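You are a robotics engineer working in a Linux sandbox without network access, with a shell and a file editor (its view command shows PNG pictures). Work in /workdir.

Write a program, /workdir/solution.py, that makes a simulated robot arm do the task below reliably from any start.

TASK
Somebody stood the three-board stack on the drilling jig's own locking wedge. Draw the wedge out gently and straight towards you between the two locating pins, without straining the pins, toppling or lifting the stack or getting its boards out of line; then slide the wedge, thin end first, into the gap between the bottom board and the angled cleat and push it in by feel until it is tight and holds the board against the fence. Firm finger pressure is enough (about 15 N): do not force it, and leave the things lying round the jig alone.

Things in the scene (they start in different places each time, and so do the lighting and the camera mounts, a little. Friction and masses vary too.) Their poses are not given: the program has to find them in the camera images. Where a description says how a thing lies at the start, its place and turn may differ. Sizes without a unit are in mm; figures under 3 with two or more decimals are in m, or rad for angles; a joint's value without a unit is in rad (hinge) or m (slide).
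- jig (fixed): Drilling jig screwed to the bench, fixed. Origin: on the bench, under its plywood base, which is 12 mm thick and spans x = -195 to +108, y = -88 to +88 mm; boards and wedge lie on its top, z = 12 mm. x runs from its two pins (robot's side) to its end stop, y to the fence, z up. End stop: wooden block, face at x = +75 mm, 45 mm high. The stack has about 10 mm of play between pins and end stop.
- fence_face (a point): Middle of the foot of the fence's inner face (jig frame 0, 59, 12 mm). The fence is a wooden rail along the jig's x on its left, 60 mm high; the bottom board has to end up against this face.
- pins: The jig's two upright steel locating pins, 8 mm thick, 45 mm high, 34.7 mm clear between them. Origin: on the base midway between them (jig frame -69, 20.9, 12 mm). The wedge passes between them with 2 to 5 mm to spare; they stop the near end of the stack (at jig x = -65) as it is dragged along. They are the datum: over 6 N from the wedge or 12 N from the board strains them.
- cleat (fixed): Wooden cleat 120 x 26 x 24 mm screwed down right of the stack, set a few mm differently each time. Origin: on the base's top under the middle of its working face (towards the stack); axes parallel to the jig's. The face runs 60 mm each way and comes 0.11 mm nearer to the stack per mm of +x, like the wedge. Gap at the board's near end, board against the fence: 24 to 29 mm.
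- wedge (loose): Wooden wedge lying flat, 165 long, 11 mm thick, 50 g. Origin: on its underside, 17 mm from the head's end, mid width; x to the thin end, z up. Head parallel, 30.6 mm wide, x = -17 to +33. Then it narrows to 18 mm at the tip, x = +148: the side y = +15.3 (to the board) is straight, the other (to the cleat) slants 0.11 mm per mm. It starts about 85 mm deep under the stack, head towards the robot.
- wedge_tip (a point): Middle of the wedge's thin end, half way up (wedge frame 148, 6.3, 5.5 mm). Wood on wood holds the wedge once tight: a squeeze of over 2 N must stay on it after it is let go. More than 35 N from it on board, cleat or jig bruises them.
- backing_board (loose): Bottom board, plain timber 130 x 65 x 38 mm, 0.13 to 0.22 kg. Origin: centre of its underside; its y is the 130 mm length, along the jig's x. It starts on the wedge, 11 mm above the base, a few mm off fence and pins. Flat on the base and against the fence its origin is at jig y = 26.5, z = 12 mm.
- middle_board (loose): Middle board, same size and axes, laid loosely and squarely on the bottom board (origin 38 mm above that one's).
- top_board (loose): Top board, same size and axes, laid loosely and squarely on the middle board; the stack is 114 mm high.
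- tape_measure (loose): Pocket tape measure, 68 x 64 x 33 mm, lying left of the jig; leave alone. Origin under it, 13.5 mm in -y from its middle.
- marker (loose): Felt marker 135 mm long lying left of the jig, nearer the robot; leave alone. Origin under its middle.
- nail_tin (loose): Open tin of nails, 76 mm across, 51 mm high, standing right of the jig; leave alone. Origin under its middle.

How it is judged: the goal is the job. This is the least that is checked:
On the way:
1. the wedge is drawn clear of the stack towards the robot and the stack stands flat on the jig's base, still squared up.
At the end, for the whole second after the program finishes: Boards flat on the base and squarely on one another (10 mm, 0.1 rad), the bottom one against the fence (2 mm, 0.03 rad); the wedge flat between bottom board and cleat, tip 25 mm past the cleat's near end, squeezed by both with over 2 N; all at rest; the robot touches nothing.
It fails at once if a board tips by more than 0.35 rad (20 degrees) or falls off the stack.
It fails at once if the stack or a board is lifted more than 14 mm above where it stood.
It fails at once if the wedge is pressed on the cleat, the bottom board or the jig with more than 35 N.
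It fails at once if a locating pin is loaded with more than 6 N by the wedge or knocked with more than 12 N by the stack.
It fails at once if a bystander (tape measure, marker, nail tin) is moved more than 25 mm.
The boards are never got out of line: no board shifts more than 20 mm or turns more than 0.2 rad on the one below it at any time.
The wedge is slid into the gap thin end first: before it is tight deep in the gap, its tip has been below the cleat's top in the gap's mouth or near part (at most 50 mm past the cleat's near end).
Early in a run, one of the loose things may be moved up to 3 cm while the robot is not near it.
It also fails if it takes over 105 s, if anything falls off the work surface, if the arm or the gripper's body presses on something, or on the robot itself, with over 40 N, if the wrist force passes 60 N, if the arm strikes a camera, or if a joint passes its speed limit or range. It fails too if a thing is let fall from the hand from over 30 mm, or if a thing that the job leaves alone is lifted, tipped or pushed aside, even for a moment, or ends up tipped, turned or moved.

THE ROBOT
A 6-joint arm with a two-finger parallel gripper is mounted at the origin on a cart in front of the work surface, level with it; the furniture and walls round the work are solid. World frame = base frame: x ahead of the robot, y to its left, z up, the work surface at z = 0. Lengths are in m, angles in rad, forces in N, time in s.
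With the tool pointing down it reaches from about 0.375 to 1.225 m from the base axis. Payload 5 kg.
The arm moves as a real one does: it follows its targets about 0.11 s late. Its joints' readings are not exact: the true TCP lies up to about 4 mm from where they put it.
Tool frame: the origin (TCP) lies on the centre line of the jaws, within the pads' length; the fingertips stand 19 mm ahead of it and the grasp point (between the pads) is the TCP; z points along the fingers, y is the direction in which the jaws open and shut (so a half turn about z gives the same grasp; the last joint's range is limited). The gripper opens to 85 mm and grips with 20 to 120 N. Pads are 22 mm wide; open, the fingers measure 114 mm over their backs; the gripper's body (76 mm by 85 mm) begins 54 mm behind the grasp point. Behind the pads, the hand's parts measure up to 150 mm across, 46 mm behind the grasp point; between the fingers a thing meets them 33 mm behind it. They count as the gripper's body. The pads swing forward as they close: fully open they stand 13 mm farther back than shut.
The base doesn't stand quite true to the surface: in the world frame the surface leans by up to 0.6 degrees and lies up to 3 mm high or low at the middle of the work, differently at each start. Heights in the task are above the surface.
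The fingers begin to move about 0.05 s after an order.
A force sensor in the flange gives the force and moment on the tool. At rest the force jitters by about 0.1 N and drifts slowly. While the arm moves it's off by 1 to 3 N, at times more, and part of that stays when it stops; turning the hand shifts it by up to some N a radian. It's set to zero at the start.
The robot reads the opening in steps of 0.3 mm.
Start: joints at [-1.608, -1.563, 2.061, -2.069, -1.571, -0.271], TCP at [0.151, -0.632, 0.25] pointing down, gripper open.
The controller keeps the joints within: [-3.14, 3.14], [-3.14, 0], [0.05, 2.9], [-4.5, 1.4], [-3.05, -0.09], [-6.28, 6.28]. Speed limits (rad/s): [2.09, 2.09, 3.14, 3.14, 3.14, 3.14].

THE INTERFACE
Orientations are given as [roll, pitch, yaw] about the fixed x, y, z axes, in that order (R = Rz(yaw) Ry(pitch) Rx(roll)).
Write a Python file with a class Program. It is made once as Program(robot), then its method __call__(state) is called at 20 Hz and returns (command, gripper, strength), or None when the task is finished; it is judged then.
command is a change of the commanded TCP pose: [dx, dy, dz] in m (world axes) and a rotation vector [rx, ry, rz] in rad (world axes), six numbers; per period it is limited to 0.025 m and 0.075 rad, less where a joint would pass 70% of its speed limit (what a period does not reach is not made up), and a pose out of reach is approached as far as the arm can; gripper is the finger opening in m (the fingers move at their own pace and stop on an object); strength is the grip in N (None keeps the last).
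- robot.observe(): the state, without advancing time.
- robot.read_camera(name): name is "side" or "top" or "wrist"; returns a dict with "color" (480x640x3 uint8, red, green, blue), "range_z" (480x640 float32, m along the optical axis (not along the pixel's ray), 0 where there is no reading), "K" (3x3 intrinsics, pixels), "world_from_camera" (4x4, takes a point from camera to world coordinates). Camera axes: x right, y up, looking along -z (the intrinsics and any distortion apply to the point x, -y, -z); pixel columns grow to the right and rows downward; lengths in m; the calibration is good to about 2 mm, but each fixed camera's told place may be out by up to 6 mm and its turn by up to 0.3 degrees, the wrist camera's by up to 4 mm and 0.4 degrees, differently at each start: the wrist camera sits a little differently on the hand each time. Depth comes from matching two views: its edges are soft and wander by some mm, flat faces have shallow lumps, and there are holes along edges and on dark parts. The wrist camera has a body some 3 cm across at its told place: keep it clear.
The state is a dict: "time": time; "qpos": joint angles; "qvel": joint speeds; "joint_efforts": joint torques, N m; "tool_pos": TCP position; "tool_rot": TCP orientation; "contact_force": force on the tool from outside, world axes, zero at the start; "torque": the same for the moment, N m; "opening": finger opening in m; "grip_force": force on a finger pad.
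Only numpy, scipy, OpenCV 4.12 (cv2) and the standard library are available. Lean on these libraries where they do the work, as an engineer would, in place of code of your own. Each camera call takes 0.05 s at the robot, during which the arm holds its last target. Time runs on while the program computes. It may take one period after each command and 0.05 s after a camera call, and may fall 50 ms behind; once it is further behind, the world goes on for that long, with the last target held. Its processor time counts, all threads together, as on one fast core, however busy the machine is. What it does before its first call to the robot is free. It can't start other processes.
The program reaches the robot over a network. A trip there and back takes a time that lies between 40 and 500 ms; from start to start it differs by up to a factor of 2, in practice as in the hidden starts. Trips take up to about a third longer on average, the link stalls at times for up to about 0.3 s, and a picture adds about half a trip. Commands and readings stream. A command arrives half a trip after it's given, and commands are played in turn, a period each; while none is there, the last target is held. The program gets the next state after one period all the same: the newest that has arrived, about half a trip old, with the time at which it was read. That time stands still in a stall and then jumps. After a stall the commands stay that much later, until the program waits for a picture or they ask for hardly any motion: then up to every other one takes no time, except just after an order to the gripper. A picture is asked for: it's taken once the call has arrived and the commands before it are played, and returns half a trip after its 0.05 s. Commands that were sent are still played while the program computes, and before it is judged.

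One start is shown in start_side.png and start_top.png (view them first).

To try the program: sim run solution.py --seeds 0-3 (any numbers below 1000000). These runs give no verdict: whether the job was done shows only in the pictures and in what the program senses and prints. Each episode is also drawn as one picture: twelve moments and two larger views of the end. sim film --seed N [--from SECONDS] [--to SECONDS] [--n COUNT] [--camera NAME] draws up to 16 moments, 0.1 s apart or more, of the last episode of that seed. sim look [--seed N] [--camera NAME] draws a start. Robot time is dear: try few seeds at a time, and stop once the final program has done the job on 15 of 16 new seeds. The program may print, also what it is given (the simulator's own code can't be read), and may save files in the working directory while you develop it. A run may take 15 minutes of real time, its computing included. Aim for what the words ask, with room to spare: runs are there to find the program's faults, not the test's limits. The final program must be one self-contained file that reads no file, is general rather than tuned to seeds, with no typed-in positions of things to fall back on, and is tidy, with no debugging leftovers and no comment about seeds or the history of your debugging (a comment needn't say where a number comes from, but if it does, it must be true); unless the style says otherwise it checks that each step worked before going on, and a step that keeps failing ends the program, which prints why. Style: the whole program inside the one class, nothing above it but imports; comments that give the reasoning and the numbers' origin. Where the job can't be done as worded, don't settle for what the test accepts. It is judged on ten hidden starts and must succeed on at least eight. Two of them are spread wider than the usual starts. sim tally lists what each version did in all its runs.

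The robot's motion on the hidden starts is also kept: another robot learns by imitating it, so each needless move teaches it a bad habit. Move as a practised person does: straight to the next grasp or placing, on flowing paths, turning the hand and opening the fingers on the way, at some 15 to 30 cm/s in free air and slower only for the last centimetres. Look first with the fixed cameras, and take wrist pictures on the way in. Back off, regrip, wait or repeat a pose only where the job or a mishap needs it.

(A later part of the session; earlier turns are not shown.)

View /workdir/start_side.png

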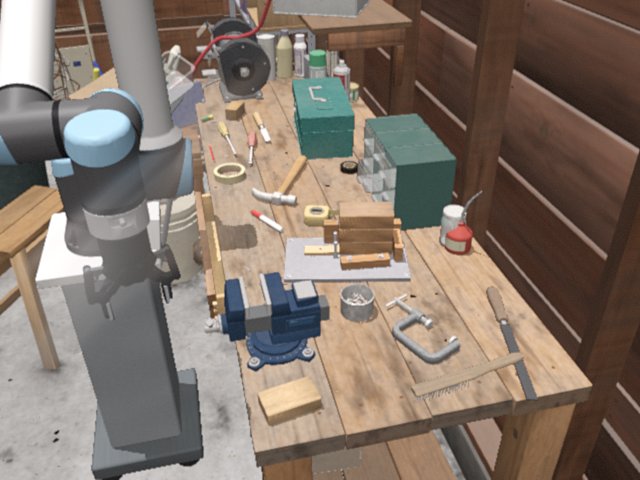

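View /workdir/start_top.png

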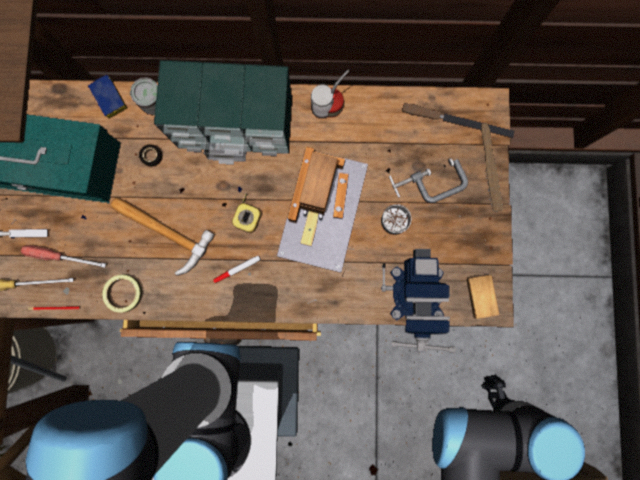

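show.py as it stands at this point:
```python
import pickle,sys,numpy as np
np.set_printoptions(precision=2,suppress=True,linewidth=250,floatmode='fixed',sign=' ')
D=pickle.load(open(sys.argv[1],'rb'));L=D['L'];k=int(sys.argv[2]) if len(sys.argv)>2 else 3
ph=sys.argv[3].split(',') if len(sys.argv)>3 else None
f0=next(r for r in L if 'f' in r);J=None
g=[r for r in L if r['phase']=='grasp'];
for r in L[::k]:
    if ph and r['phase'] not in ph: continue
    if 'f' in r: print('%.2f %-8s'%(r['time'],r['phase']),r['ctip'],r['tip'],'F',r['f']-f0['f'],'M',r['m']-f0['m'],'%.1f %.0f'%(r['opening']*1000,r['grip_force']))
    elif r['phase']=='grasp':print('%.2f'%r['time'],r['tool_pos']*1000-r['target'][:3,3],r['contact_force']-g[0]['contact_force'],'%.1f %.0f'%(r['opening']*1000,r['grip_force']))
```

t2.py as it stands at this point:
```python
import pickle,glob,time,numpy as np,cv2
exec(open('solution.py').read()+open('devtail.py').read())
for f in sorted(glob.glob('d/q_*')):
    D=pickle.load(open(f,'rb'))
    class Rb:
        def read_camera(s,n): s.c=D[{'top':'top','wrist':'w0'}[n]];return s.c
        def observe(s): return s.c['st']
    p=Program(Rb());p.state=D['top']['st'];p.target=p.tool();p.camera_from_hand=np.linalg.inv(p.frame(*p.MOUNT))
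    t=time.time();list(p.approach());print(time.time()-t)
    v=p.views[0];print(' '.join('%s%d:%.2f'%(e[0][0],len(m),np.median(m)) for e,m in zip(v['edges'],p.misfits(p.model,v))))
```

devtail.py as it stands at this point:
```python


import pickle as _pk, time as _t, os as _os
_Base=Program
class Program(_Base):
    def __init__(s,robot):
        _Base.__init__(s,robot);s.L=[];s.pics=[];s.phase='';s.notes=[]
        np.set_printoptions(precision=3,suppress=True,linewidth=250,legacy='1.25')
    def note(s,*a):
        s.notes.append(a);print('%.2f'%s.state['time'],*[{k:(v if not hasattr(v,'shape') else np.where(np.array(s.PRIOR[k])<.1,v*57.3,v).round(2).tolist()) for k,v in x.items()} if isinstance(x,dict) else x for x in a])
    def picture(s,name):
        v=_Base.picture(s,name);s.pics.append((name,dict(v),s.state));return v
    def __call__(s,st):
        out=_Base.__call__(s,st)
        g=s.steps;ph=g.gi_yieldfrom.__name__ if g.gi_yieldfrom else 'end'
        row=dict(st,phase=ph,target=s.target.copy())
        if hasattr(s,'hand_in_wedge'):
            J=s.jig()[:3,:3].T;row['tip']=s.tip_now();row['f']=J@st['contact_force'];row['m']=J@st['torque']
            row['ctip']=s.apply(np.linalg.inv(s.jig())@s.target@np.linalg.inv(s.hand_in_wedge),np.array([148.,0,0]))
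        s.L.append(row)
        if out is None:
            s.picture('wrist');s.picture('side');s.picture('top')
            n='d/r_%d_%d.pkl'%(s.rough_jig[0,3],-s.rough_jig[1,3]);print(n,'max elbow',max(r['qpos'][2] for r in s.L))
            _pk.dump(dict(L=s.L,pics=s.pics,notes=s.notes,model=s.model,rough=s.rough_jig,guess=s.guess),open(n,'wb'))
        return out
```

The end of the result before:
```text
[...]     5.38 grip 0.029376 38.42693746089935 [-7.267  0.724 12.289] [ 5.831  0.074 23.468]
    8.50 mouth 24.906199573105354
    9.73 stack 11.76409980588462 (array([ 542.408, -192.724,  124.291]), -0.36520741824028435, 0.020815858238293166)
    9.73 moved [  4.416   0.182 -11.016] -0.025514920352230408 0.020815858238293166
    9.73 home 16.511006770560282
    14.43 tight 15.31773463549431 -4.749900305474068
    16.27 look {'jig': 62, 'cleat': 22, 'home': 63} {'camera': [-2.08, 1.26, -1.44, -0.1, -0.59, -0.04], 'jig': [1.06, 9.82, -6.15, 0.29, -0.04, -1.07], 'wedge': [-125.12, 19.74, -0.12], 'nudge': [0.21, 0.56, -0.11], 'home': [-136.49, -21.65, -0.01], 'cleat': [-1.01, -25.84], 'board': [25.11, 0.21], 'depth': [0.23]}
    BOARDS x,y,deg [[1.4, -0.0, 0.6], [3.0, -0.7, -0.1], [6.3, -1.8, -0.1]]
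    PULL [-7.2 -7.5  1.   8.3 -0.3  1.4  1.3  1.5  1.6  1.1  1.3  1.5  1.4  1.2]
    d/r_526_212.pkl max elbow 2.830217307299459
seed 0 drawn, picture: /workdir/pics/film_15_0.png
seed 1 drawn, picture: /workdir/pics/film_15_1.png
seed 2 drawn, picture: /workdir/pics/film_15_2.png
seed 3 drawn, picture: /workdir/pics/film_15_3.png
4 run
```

```bash
cd /workdir; cat > pk.py <<'E'
import pickle,sys,numpy as np
np.set_printoptions(precision=1,suppress=True,linewidth=250)
for f in sys.argv[1:]:
    D=pickle.load(open(f,'rb'));L=D['L'];g=[r for r in L if r['phase']=='grasp'];f0=np.mean([r['contact_force'] for r in g[-12:-8]],0)
    o=[]
    for ph in dict.fromkeys(r['phase'] for r in L):
        F=np.array([r['contact_force']-f0 for r in L if r['phase']==ph]);o.append('%s %.1f'%(ph,np.linalg.norm(F,axis=1).max()))
    print(f,*o)
E
python3 pk.py d/r_*; python3 show.py d/r_654_226.pkl 1 grasp | tail -6; python3 show.py d/r_654_226.pkl 2 draw,push_in,let_go | cut -c1-130;python3 show.py d/r_654_226.pkl 1 pull | tail -60 | head -40
```

```text
d/r_526_212.pkl job nan inspect nan pull nan end nan
d/r_573_211.pkl job nan inspect nan pull nan end nan
d/r_640_255.pkl job nan inspect nan pull nan end nan
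d/r_654_226.pkl job nan inspect nan pull nan end nan
19.18 pull     [ 12.73 -21.88  12.80] [ 12.72 -21.87  12.80] F [ 3.71 -0.96 -7.43] M [-0.22 -0.80  0.04] 44.1 0
19.23 pull     [ 12.73 -21.88  12.80] [ 12.73 -21.88  12.81] F [ 4.00 -0.81 -7.80] M [-0.22 -0.80  0.04] 44.1 0
19.28 pull     [ 12.73 -21.88  12.80] [ 12.73 -21.88  12.80] F [ 3.57 -0.63 -7.54] M [-0.22 -0.80  0.04] 44.1 0
19.33 pull     [ 12.73 -21.88  12.80] [ 12.73 -21.88  12.81] F [ 3.70 -0.85 -7.25] M [-0.23 -0.80  0.04] 44.1 0
19.38 pull     [ 12.73 -21.88  12.80] [ 12.72 -21.88  12.80] F [ 3.80 -0.97 -7.47] M [-0.22 -0.81  0.04] 43.5 0
19.43 pull     [ 12.73 -21.88  12.80] [ 12.73 -21.88  12.81] F [ 3.99 -0.66 -7.47] M [-0.22 -0.81  0.04] 37.0 0
19.48 pull     [ 12.73 -21.88  12.80] [ 12.76 -21.87  12.86] F [-7.28  3.29  8.83] M [ 1.13  2.05  0.09] 29.4 39
19.52 pull     [ 12.73 -21.88  12.80] [ 12.74 -21.85  12.94] F [-1.33  1.56  2.47] M [ 0.45  0.37  0.02] 29.4 39
19.57 pull     [ 12.73 -21.88  12.80] [ 12.74 -21.84  12.96] F [-0.99  1.76  1.72] M [ 0.43  0.31  0.02] 29.4 39
19.63 pull     [ 12.73 -21.88  12.80] [ 12.74 -21.85  12.96] F [-0.93  1.68  0.95] M [ 0.41  0.29  0.02] 29.4 39
19.68 pull     [ 12.73 -21.88  12.80] [ 12.74 -21.85  12.97] F [-1.07  1.85  1.39] M [ 0.41  0.28  0.02] 29.4 39
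19.73 pull     [ 12.73 -21.88  12.80] [ 12.74 -21.84  12.96] F [-0.83  1.68  1.31] M [ 0.41  0.27  0.02] 29.4 39
19.78 pull     [ 12.73 -21.88  12.80] [ 12.74 -21.84  12.96] F [-0.95  1.57  1.39] M [ 0.41  0.27  0.02] 29.4 39
19.83 pull     [ 12.73 -21.88  12.80] [ 12.74 -21.83  12.95] F [-0.89  1.79  0.86] M [ 0.41  0.28  0.02] 29.4 39
19.88 pull     [ 12.73 -21.88  12.80] [ 12.74 -21.84  12.96] F [-0.66  1.89  1.30] M [ 0.41  0.29  0.02] 29.4 39
19.93 pull     [ 12.73 -21.88  12.80] [ 12.74 -21.85  12.96] F [-0.98  1.74  1.53] M [ 0.42  0.29  0.02] 29.4 39
19.98 pull     [ 12.73 -21.88  12.80] [ 12.74 -21.85  12.97] F [-0.90  1.59  1.14] M [ 0.41  0.28  0.02] 29.4 39
20.02 pull     [ 12.73 -21.88  12.80] [ 12.74 -21.84  12.96] F [-0.93  1.95  1.02] M [ 0.41  0.28  0.02] 29.4 39
20.07 pull     [ 12.73 -21.88  12.80] [ 12.73 -21.84  12.95] F [-0.87  1.48  1.19] M [ 0.41  0.28  0.02] 29.4 39
20.12 pull     [ 12.73 -21.88  12.80] [ 12.73 -21.84  12.95] F [-0.97  1.93  1.36] M [ 0.41  0.28  0.02] 29.4 39
20.18 pull     [ 12.53 -21.88  12.80] [ 12.74 -21.84  12.96] F [-0.80  1.43  0.96] M [ 0.41  0.29  0.02] 29.4 39
20.23 pull     [ 12.33 -21.88  12.80] [ 12.74 -21.84  12.96] F [-0.72  2.01  1.60] M [ 0.41  0.28  0.02] 29.4 39
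20.27 pull     [ 12.13 -21.88  12.80] [ 12.74 -21.84  12.96] F [-0.91  1.98  1.10] M [ 0.42  0.29  0.02] 29.4 39
20.32 pull     [ 11.93 -21.88  12.80] [ 12.74 -21.84  12.96] F [-0.98  1.87  1.47] M [ 0.41  0.28  0.02] 29.4 39
20.38 pull     [ 11.73 -21.88  12.80] [ 12.72 -21.86  12.97] F [ 0.68  1.78  0.64] M [ 0.40  0.01  0.02] 29.4 39
20.43 pull     [ 11.53 -21.88  12.80] [ 12.68 -21.91  13.00] F [ 3.12  1.25 -3.29] M [ 0.25 -0.72 -0.00] 29.4 39
20.47 pull     [ 11.33 -21.88  12.80] [ 12.64 -21.90  13.03] F [ 5.63  0.75 -5.74] M [ 0.17 -1.33 -0.02] 29.4 39
20.53 pull     [ 11.13 -21.88  12.80] [ 12.58 -21.89  13.11] F [ 9.95  0.70 -9.46] M [ 0.16 -2.44 -0.03] 29.4 40
20.58 pull     [ 10.93 -21.88  12.80] [ 12.53 -21.89  13.21] F [11.26  0.85 -9.90] M [ 0.31 -2.88 -0.02] 29.4 40
20.62 pull     [ 10.73 -21.88  12.80] [ 12.49 -21.90  13.28] F [ 12.80   1.10 -10.00] M [ 0.41 -3.19 -0.01] 29.4 40
20.68 pull     [ 10.53 -21.88  12.80] [ 12.41 -21.92  13.40] F [13.41  1.76 -8.91] M [ 0.52 -3.36  0.00] 29.4 40
20.73 pull     [ 10.33 -21.88  12.80] [ 12.27 -21.93  13.48] F [13.42  1.79 -8.06] M [ 0.58 -3.39  0.02] 29.4 40
20.78 pull     [ 10.13 -21.88  12.80] [ 11.97 -21.94  13.40] F [ 7.93 -0.14 -7.50] M [ 0.12 -1.83 -0.03] 29.4 40
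20.83 pull     [  9.93 -21.88  12.80] [ 11.37 -21.96  13.06] F [ 5.49 -1.74 -5.33] M [-0.37 -1.30 -0.06] 29.4 40
20.88 pull     [  9.73 -21.88  12.80] [ 11.14 -21.99  13.06] F [ 5.13 -1.52 -6.24] M [-0.35 -1.17 -0.03] 29.4 40
20.92 pull     [  9.53 -21.88  12.80] [ 10.99 -22.00  13.05] F [ 4.93 -1.38 -6.45] M [-0.34 -1.17 -0.03] 29.4 40
20.98 pull     [  9.33 -21.88  12.80] [ 10.72 -22.01  13.06] F [ 5.20 -1.11 -6.05] M [-0.34 -1.16 -0.02] 29.4 40
21.02 pull     [  9.13 -21.88  12.80] [ 10.56 -22.01  13.06] F [ 5.41 -1.18 -6.26] M [-0.34 -1.17 -0.01] 29.4 40
21.08 pull     [  8.93 -21.88  12.80] [ 10.34 -22.01  13.05] F [ 5.15 -1.21 -6.29] M [-0.34 -1.16 -0.01] 29.4 40
21.12 pull     [  8.73 -21.88  12.80] [ 10.17 -22.01  13.05] F [ 5.31 -1.09 -6.22] M [-0.35 -1.16 -0.02] 29.4 40
numpy/_core/fromnumeric.py:3860: RuntimeWarning: Mean of empty slice.
  return _methods._mean(a, axis=axis, dtype=dtype,
numpy/_core/_methods.py:144: RuntimeWarning: invalid value encountered in scalar divide
  ret = ret.dtype.type(ret / rcount)
```

```bash
cd /workdir; python3 - <<'E'
s=open('devtail.py').read()
s=s.replace("g=s.steps;ph=g.gi_yieldfrom.__name__ if g.gi_yieldfrom else 'end'","g=s.steps\n        while g.__name__=='job' and g.gi_yieldfrom: g=g.gi_yieldfrom\n        ph=g.__name__")
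open('devtail.py','w').write(s)
E
python3 show.py d/r_654_226.pkl 1 job | sed -n '1,150p' | awk 'NR<4||NR%2==0' | cut -c1-120; sim film --seed 1 --from 7.2 --to 7.9 --n 8 --camera side; sim film --seed 1 --from 7.3 --to 7.6 --n 4 --camera side;  python3 -c "
import cv2,glob
for f in glob.glob('pics/part*'):print(f,cv2.imread(f).shape)"
```

```text
5.04 job      [ 20.72  19.04  12.00] [ 21.12  19.02  12.00] F [ 0.00  0.00  0.00] M [ 0.00  0.00  0.00] 29.4 39
5.48 job      [ 20.25  19.06  12.00] [ 21.13  19.03  12.00] F [ 0.38  0.47 -0.86] M [ 0.04 -0.10  0.02] 29.4 39
5.53 job      [ 19.67  19.08  12.00] [ 21.12  19.04  12.00] F [ 0.72  0.08 -0.21] M [ 0.04 -0.10  0.02] 29.4 39
5.58 job      [ 18.98  19.11  12.00] [ 21.13  19.03  12.01] F [ 0.21  0.13 -0.35] M [ 0.04 -0.10  0.02] 29.4 39
5.68 job      [ 17.15  19.18  12.00] [ 21.00  18.95  12.12] F [ 6.13 -0.51 -7.75] M [-0.20 -1.39  0.01] 29.4 40
5.77 job      [ 15.13  19.25  12.00] [ 20.39  18.99  12.17] F [ 5.71 -0.62 -8.52] M [-0.22 -1.41  0.04] 29.4 40
5.87 job      [ 13.06  19.33  12.00] [ 19.12  19.06  12.16] F [ 6.70 -0.47 -8.33] M [-0.20 -1.38  0.03] 29.4 40
5.97 job      [ 10.94  19.41  12.00] [ 17.38  19.11  12.30] F [ 8.61 -0.43 -9.22] M [-0.12 -2.23  0.06] 29.4 40
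6.08 job      [  8.79  19.49  12.00] [ 15.45  19.13  12.41] F [10.47 -0.76 -9.20] M [-0.19 -2.29  0.03] 29.4 40
6.18 job      [  6.59  19.58  12.00] [ 13.45  19.21  12.42] F [ 9.77 -0.59 -9.41] M [-0.19 -2.30  0.02] 29.4 40
6.28 job      [  4.35  19.66  12.00] [ 11.53  19.29  12.42] F [ 9.55 -0.52 -9.03] M [-0.20 -2.28  0.03] 29.4 40
6.38 job      [  2.07  19.75  12.00] [  9.39  19.36  12.43] F [ 9.15 -0.22 -9.47] M [-0.19 -2.30  0.02] 29.4 40
6.48 job      [-0.27 19.84 12.00] [  7.02  19.43  12.45] F [10.46 -0.53 -9.81] M [-0.19 -2.35  0.02] 29.4 40
6.58 job      [-2.65 19.93 12.00] [  4.97  19.52  12.45] F [ 9.59 -0.14 -8.86] M [-0.19 -2.35  0.03] 29.4 40
6.67 job      [-5.07 20.02 12.00] [  2.70  19.60  12.46] F [10.09 -0.83 -9.25] M [-0.18 -2.34  0.03] 29.4 40
6.78 job      [-7.55 20.12 12.00] [  0.37  19.69  12.47] F [10.00 -0.42 -9.18] M [-0.17 -2.38  0.03] 29.4 40
6.88 job      [-10.25  20.22  12.00] [-2.20 19.78 12.48] F [10.42 -0.03 -9.21] M [-0.18 -2.39  0.03] 29.4 40
6.97 job      [-13.35  20.34  12.00] [-4.41 19.86 12.49] F [ 9.76 -0.30 -8.68] M [-0.17 -2.39  0.03] 29.4 40
7.08 job      [-16.93  20.47  12.00] [-7.11 19.95 12.50] F [10.30 -0.61 -8.31] M [-0.18 -2.40  0.03] 29.4 40
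7.17 job      [-21.06  20.55  12.00] [-9.37 20.04 12.51] F [ 9.89 -0.22 -9.01] M [-0.17 -2.41  0.02] 29.4 40
7.28 job      [-25.81  20.55  12.00] [-12.99  20.17  12.52] F [10.51 -1.17 -8.94] M [-0.17 -2.36  0.03] 29.4 40
7.38 job      [-30.81  20.55  12.00] [-16.65  20.31  12.47] F [ 9.13 -0.84 -8.31] M [-0.17 -2.18  0.03] 29.4 40
7.48 job      [-35.81  20.55  12.00] [-21.13  20.47  12.20] F [ 6.04 -0.46 -8.07] M [-0.19 -1.26  0.04] 29.4 40
7.58 job      [-40.81  20.55  12.00] [-25.97  20.51  12.10] F [ 5.32 -0.79 -8.14] M [-0.20 -1.13  0.05] 29.4 40
7.67 job      [-45.81  20.55  12.00] [-30.51  20.52  12.08] F [ 6.06 -1.34 -8.33] M [-0.20 -1.12  0.04] 29.4 40
7.78 job      [-50.81  20.55  12.00] [-35.92  20.52  12.09] F [ 5.48 -1.52 -7.77] M [-0.21 -1.10  0.04] 29.4 40
7.88 job      [-55.81  20.55  12.00] [-40.93  20.53  12.07] F [ 5.56 -0.46 -8.52] M [-0.21 -1.09  0.04] 29.4 40
7.98 job      [-60.70  20.55  12.00] [-45.93  20.52  12.08] F [ 5.41 -0.86 -7.58] M [-0.21 -1.09  0.04] 29.4 40
8.07 job      [-64.90  20.55  12.00] [-50.51  20.52  12.08] F [ 4.55 -0.11 -7.83] M [-0.21 -1.07  0.05] 29.4 40
8.18 job      [-68.43  20.55  12.00] [-55.93  20.52  12.07] F [ 5.80 -0.46 -8.54] M [-0.21 -1.06  0.04] 29.4 40
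8.28 job      [-71.40  20.55  12.00] [-60.70  20.53  12.05] F [ 4.49 -0.40 -8.00] M [-0.21 -1.05  0.04] 29.4 40
8.38 job      [-73.25  20.53  12.00] [-64.47  20.49  12.11] F [ 5.00 -0.78 -7.35] M [-0.21 -1.05  0.04] 29.4 40
8.48 job      [-76.46  18.48  12.00] [-68.46  20.56  11.99] F [ 4.54 -0.25 -8.71] M [-0.22 -0.81  0.05] 29.4 40
8.58 job      [-78.08  11.86  12.00] [-71.38  20.56  11.97] F [ 4.04 -0.23 -8.42] M [-0.22 -0.78  0.04] 29.4 40
8.68 job      [-78.47   3.29  12.00] [-73.46  20.32  11.99] F [ 4.40 -0.33 -8.55] M [-0.16 -0.85  0.05] 29.4 40
8.78 job      [-78.44  -5.86  12.00] [-76.38  17.46  11.94] F [ 4.26  0.57 -8.56] M [-0.11 -0.78  0.08] 29.4 40
8.88 job      [-78.28 -14.45  12.00] [-77.91  11.16  11.94] F [ 3.71 -0.40 -8.28] M [-0.15 -0.79  0.06] 29.4 40
8.97 job      [-78.12 -21.30  12.00] [-78.38   3.57  11.94] F [ 3.23 -0.47 -8.73] M [-0.18 -0.79  0.07] 29.4 40
9.08 job      [-78.01 -25.28  12.00] [-78.39  -6.11  11.98] F [ 4.29 -0.69 -8.42] M [-0.21 -0.79  0.06] 29.4 40
9.18 job      [-78.00 -25.83  12.00] [-78.26 -13.80  11.99] F [ 4.40 -0.09 -8.17] M [-0.24 -0.79  0.06] 29.4 40
9.28 job      [-77.70 -25.83  12.00] [-78.02 -25.78  11.97] F [ 4.19  0.06 -8.15] M [-0.27 -0.81  0.06] 29.4 40
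9.77 job      [-76.20 -25.83  12.00] [-78.03 -25.81  11.98] F [ 4.32 -0.09 -8.03] M [-0.20 -0.82  0.06] 29.4 40
9.87 job      [-74.20 -25.83  12.00] [-77.97 -25.77  11.97] F [ 3.99 -0.34 -8.22] M [-0.21 -0.77  0.05] 29.4 40
9.97 job      [-72.20 -25.83  12.00] [-77.47 -25.77  11.95] F [ 3.45 -0.41 -8.55] M [-0.22 -0.76  0.04] 29.4 40
10.07 job      [-70.20 -25.83  12.00] [-75.89 -25.81  11.96] F [ 4.06 -0.46 -8.01] M [-0.22 -0.77  0.04] 29.4 40
10.18 job      [-68.20 -25.83  12.00] [-73.97 -25.81  11.97] F [ 3.63 -0.20 -7.60] M [-0.22 -0.78  0.05] 29.4 40
10.27 job      [-66.20 -25.83  12.00] [-72.15 -25.81  11.98] F [ 4.15 -0.72 -8.01] M [-0.22 -0.79  0.04] 29.4 40
10.38 job      [-64.20 -25.83  12.00] [-69.98 -25.81  11.98] F [ 3.75 -0.45 -8.07] M [-0.22 -0.79  0.04] 29.4 40
10.47 job      [-62.20 -25.83  12.00] [-68.16 -25.81  11.96] F [ 3.65 -0.59 -8.13] M [-0.22 -0.78  0.05] 29.4 40
10.57 job      [-60.20 -25.83  12.00] [-66.25 -25.80  11.97] F [ 3.36 -0.35 -8.72] M [-0.22 -0.78  0.05] 29.4 40
10.68 job      [-58.20 -25.83  12.00] [-64.13 -25.81  11.98] F [ 3.20 -0.86 -8.24] M [-0.22 -0.78  0.04] 29.4 40
10.76 job      [-56.17 -25.83  12.00] [-62.49 -25.81  11.97] F [ 2.94 -0.56 -8.68] M [-0.23 -0.78  0.04] 29.4 40
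10.86 job      [-53.77 -25.72  12.00] [-60.48 -25.80  11.98] F [ 3.43 -0.11 -7.88] M [-0.22 -0.78  0.04] 29.4 40
10.97 job      [-50.85 -25.54  12.00] [-58.15 -25.81  11.97] F [ 3.79 -0.56 -7.53] M [-0.23 -0.78  0.04] 29.4 40
11.07 job      [-47.29 -25.32  12.00] [-56.24 -25.80  11.97] F [ 2.95 -0.47 -7.85] M [-0.22 -0.77  0.04] 29.4 40
11.18 job      [-42.98 -25.06  12.00] [-53.60 -25.69  11.96] F [ 3.25 -0.86 -8.01] M [-0.22 -0.78  0.04] 29.4 40
11.27 job      [-38.48 -24.78  12.00] [-50.91 -25.52  11.97] F [ 3.46 -0.72 -8.42] M [-0.22 -0.76  0.04] 29.4 40
11.38 job      [-33.98 -24.51  12.00] [-47.02 -25.28  11.97] F [ 3.97 -0.18 -7.72] M [-0.22 -0.76  0.05] 29.4 40
11.47 job      [-29.48 -24.23  12.00] [-42.79 -25.04  11.97] F [ 3.69 -1.08 -8.65] M [-0.22 -0.77  0.04] 29.4 40
11.57 job      [-24.98 -23.95  12.00] [-38.32 -24.77  11.99] F [ 3.32 -0.75 -8.20] M [-0.22 -0.77  0.04] 29.4 40
11.68 job      [-20.48 -23.68  12.00] [-33.83 -24.49  11.97] F [ 3.39 -1.44 -8.47] M [-0.22 -0.77  0.04] 29.4 40
11.77 job      [-15.98 -23.40  12.00] [-29.70 -24.24  11.98] F [ 3.60 -0.54 -7.85] M [-0.22 -0.77  0.03] 29.4 40
11.88 job      [-11.48 -23.12  12.00] [-24.83 -23.94  11.97] F [ 2.94 -0.81 -7.65] M [-0.22 -0.78  0.04] 29.4 40
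11.97 job      [ -6.98 -22.85  12.00] [-20.32 -23.67  11.98] F [ 3.73 -1.70 -7.79] M [-0.22 -0.78  0.04] 29.4 40
12.07 job      [ -2.77 -22.59  12.00] [-15.83 -23.39  11.97] F [ 3.82 -0.25 -8.86] M [-0.22 -0.78  0.04] 29.4 40
12.18 job      [  0.35 -22.40  12.00] [-11.34 -23.12  11.97] F [ 2.84 -0.57 -8.06] M [-0.22 -0.78  0.04] 29.4 40
12.28 job      [  2.65 -22.26  12.00] [ -6.84 -22.84  11.98] F [ 3.41 -0.37 -8.29] M [-0.22 -0.78  0.04] 29.4 40
12.38 job      [  4.34 -22.15  12.00] [ -2.83 -22.60  12.00] F [ 3.47 -1.15 -8.39] M [-0.22 -0.79  0.03] 29.4 40
12.47 job      [  5.58 -22.08  12.00] [  0.05 -22.43  11.99] F [ 3.30 -0.41 -7.39] M [-0.22 -0.79  0.04] 29.4 40
12.57 job      [  6.23 -22.04  12.00] [  2.57 -22.29  11.98] F [ 3.24 -0.77 -7.36] M [-0.35 -0.73 -0.03] 29.4 40
12.68 job      [  6.68 -22.01  12.00] [  4.28 -22.20  11.99] F [ 3.14 -0.80 -7.18] M [-0.42 -0.69 -0.07] 29.4 40
12.78 job      [  7.48 -21.96  12.00] [  5.50 -22.14  11.98] F [ 2.76 -1.43 -7.81] M [-0.47 -0.67 -0.10] 29.4 40
12.88 job      [  8.28 -21.91  12.00] [  6.12 -22.12  11.98] F [ 2.82 -1.21 -8.07] M [-0.50 -0.63 -0.12] 29.4 40
12.97 job      [  9.08 -21.86  12.00] [  6.71 -22.08  11.96] F [ 3.12 -1.78 -7.99] M [-0.53 -0.62 -0.13] 29.4 40
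13.07 job      [  9.88 -21.81  12.00] [  7.46 -22.04  11.95] F [ 2.42 -1.32 -7.73] M [-0.56 -0.60 -0.15] 29.4 40
13.16 job      [ 10.68 -21.76  12.00] [  8.13 -22.01  11.97] F [ 2.26 -2.24 -7.94] M [-0.61 -0.58 -0.17] 29.4 40
13.28 job      [ 11.48 -21.71  12.00] [  9.00 -21.95  11.91] F [ 1.70 -1.94 -7.95] M [-0.60 -0.36 -0.17] 29.4 40
picture: /workdir/pics/part_1_1.png
picture: /workdir/pics/part_2_1.png
pics/part_2_1.png (900, 1200, 3)
pics/part_0_2.png (675, 1200, 3)
pics/part_1_1.png (900, 1200, 3)
```

```bash
cd /workdir; sim film --seed 1 --from 6.9 --to 7.2 --n 4 --camera side; sim film --seed 1 --from 7.7 --to 8.6 --n 4 --camera side; python3 -c "
import cv2,numpy as np
R=[]
for f in ('3','2','4'):
    im=cv2.imread('pics/part_%s_1.png'%f);R.append(np.hstack([cv2.resize(im[y+170:y+270,x+290:x+400],None,fx=4,fy=4,interpolation=cv2.INTER_CUBIC) for y in (0,450) for x in (0,600)]))
cv2.imwrite('a.png',(255*(np.vstack(R)/255)**.7).astype('uint8'))"
```

View /workdir/a.png

```text
picture: /workdir/pics/part_3_1.png
picture: /workdir/pics/part_4_1.png
```

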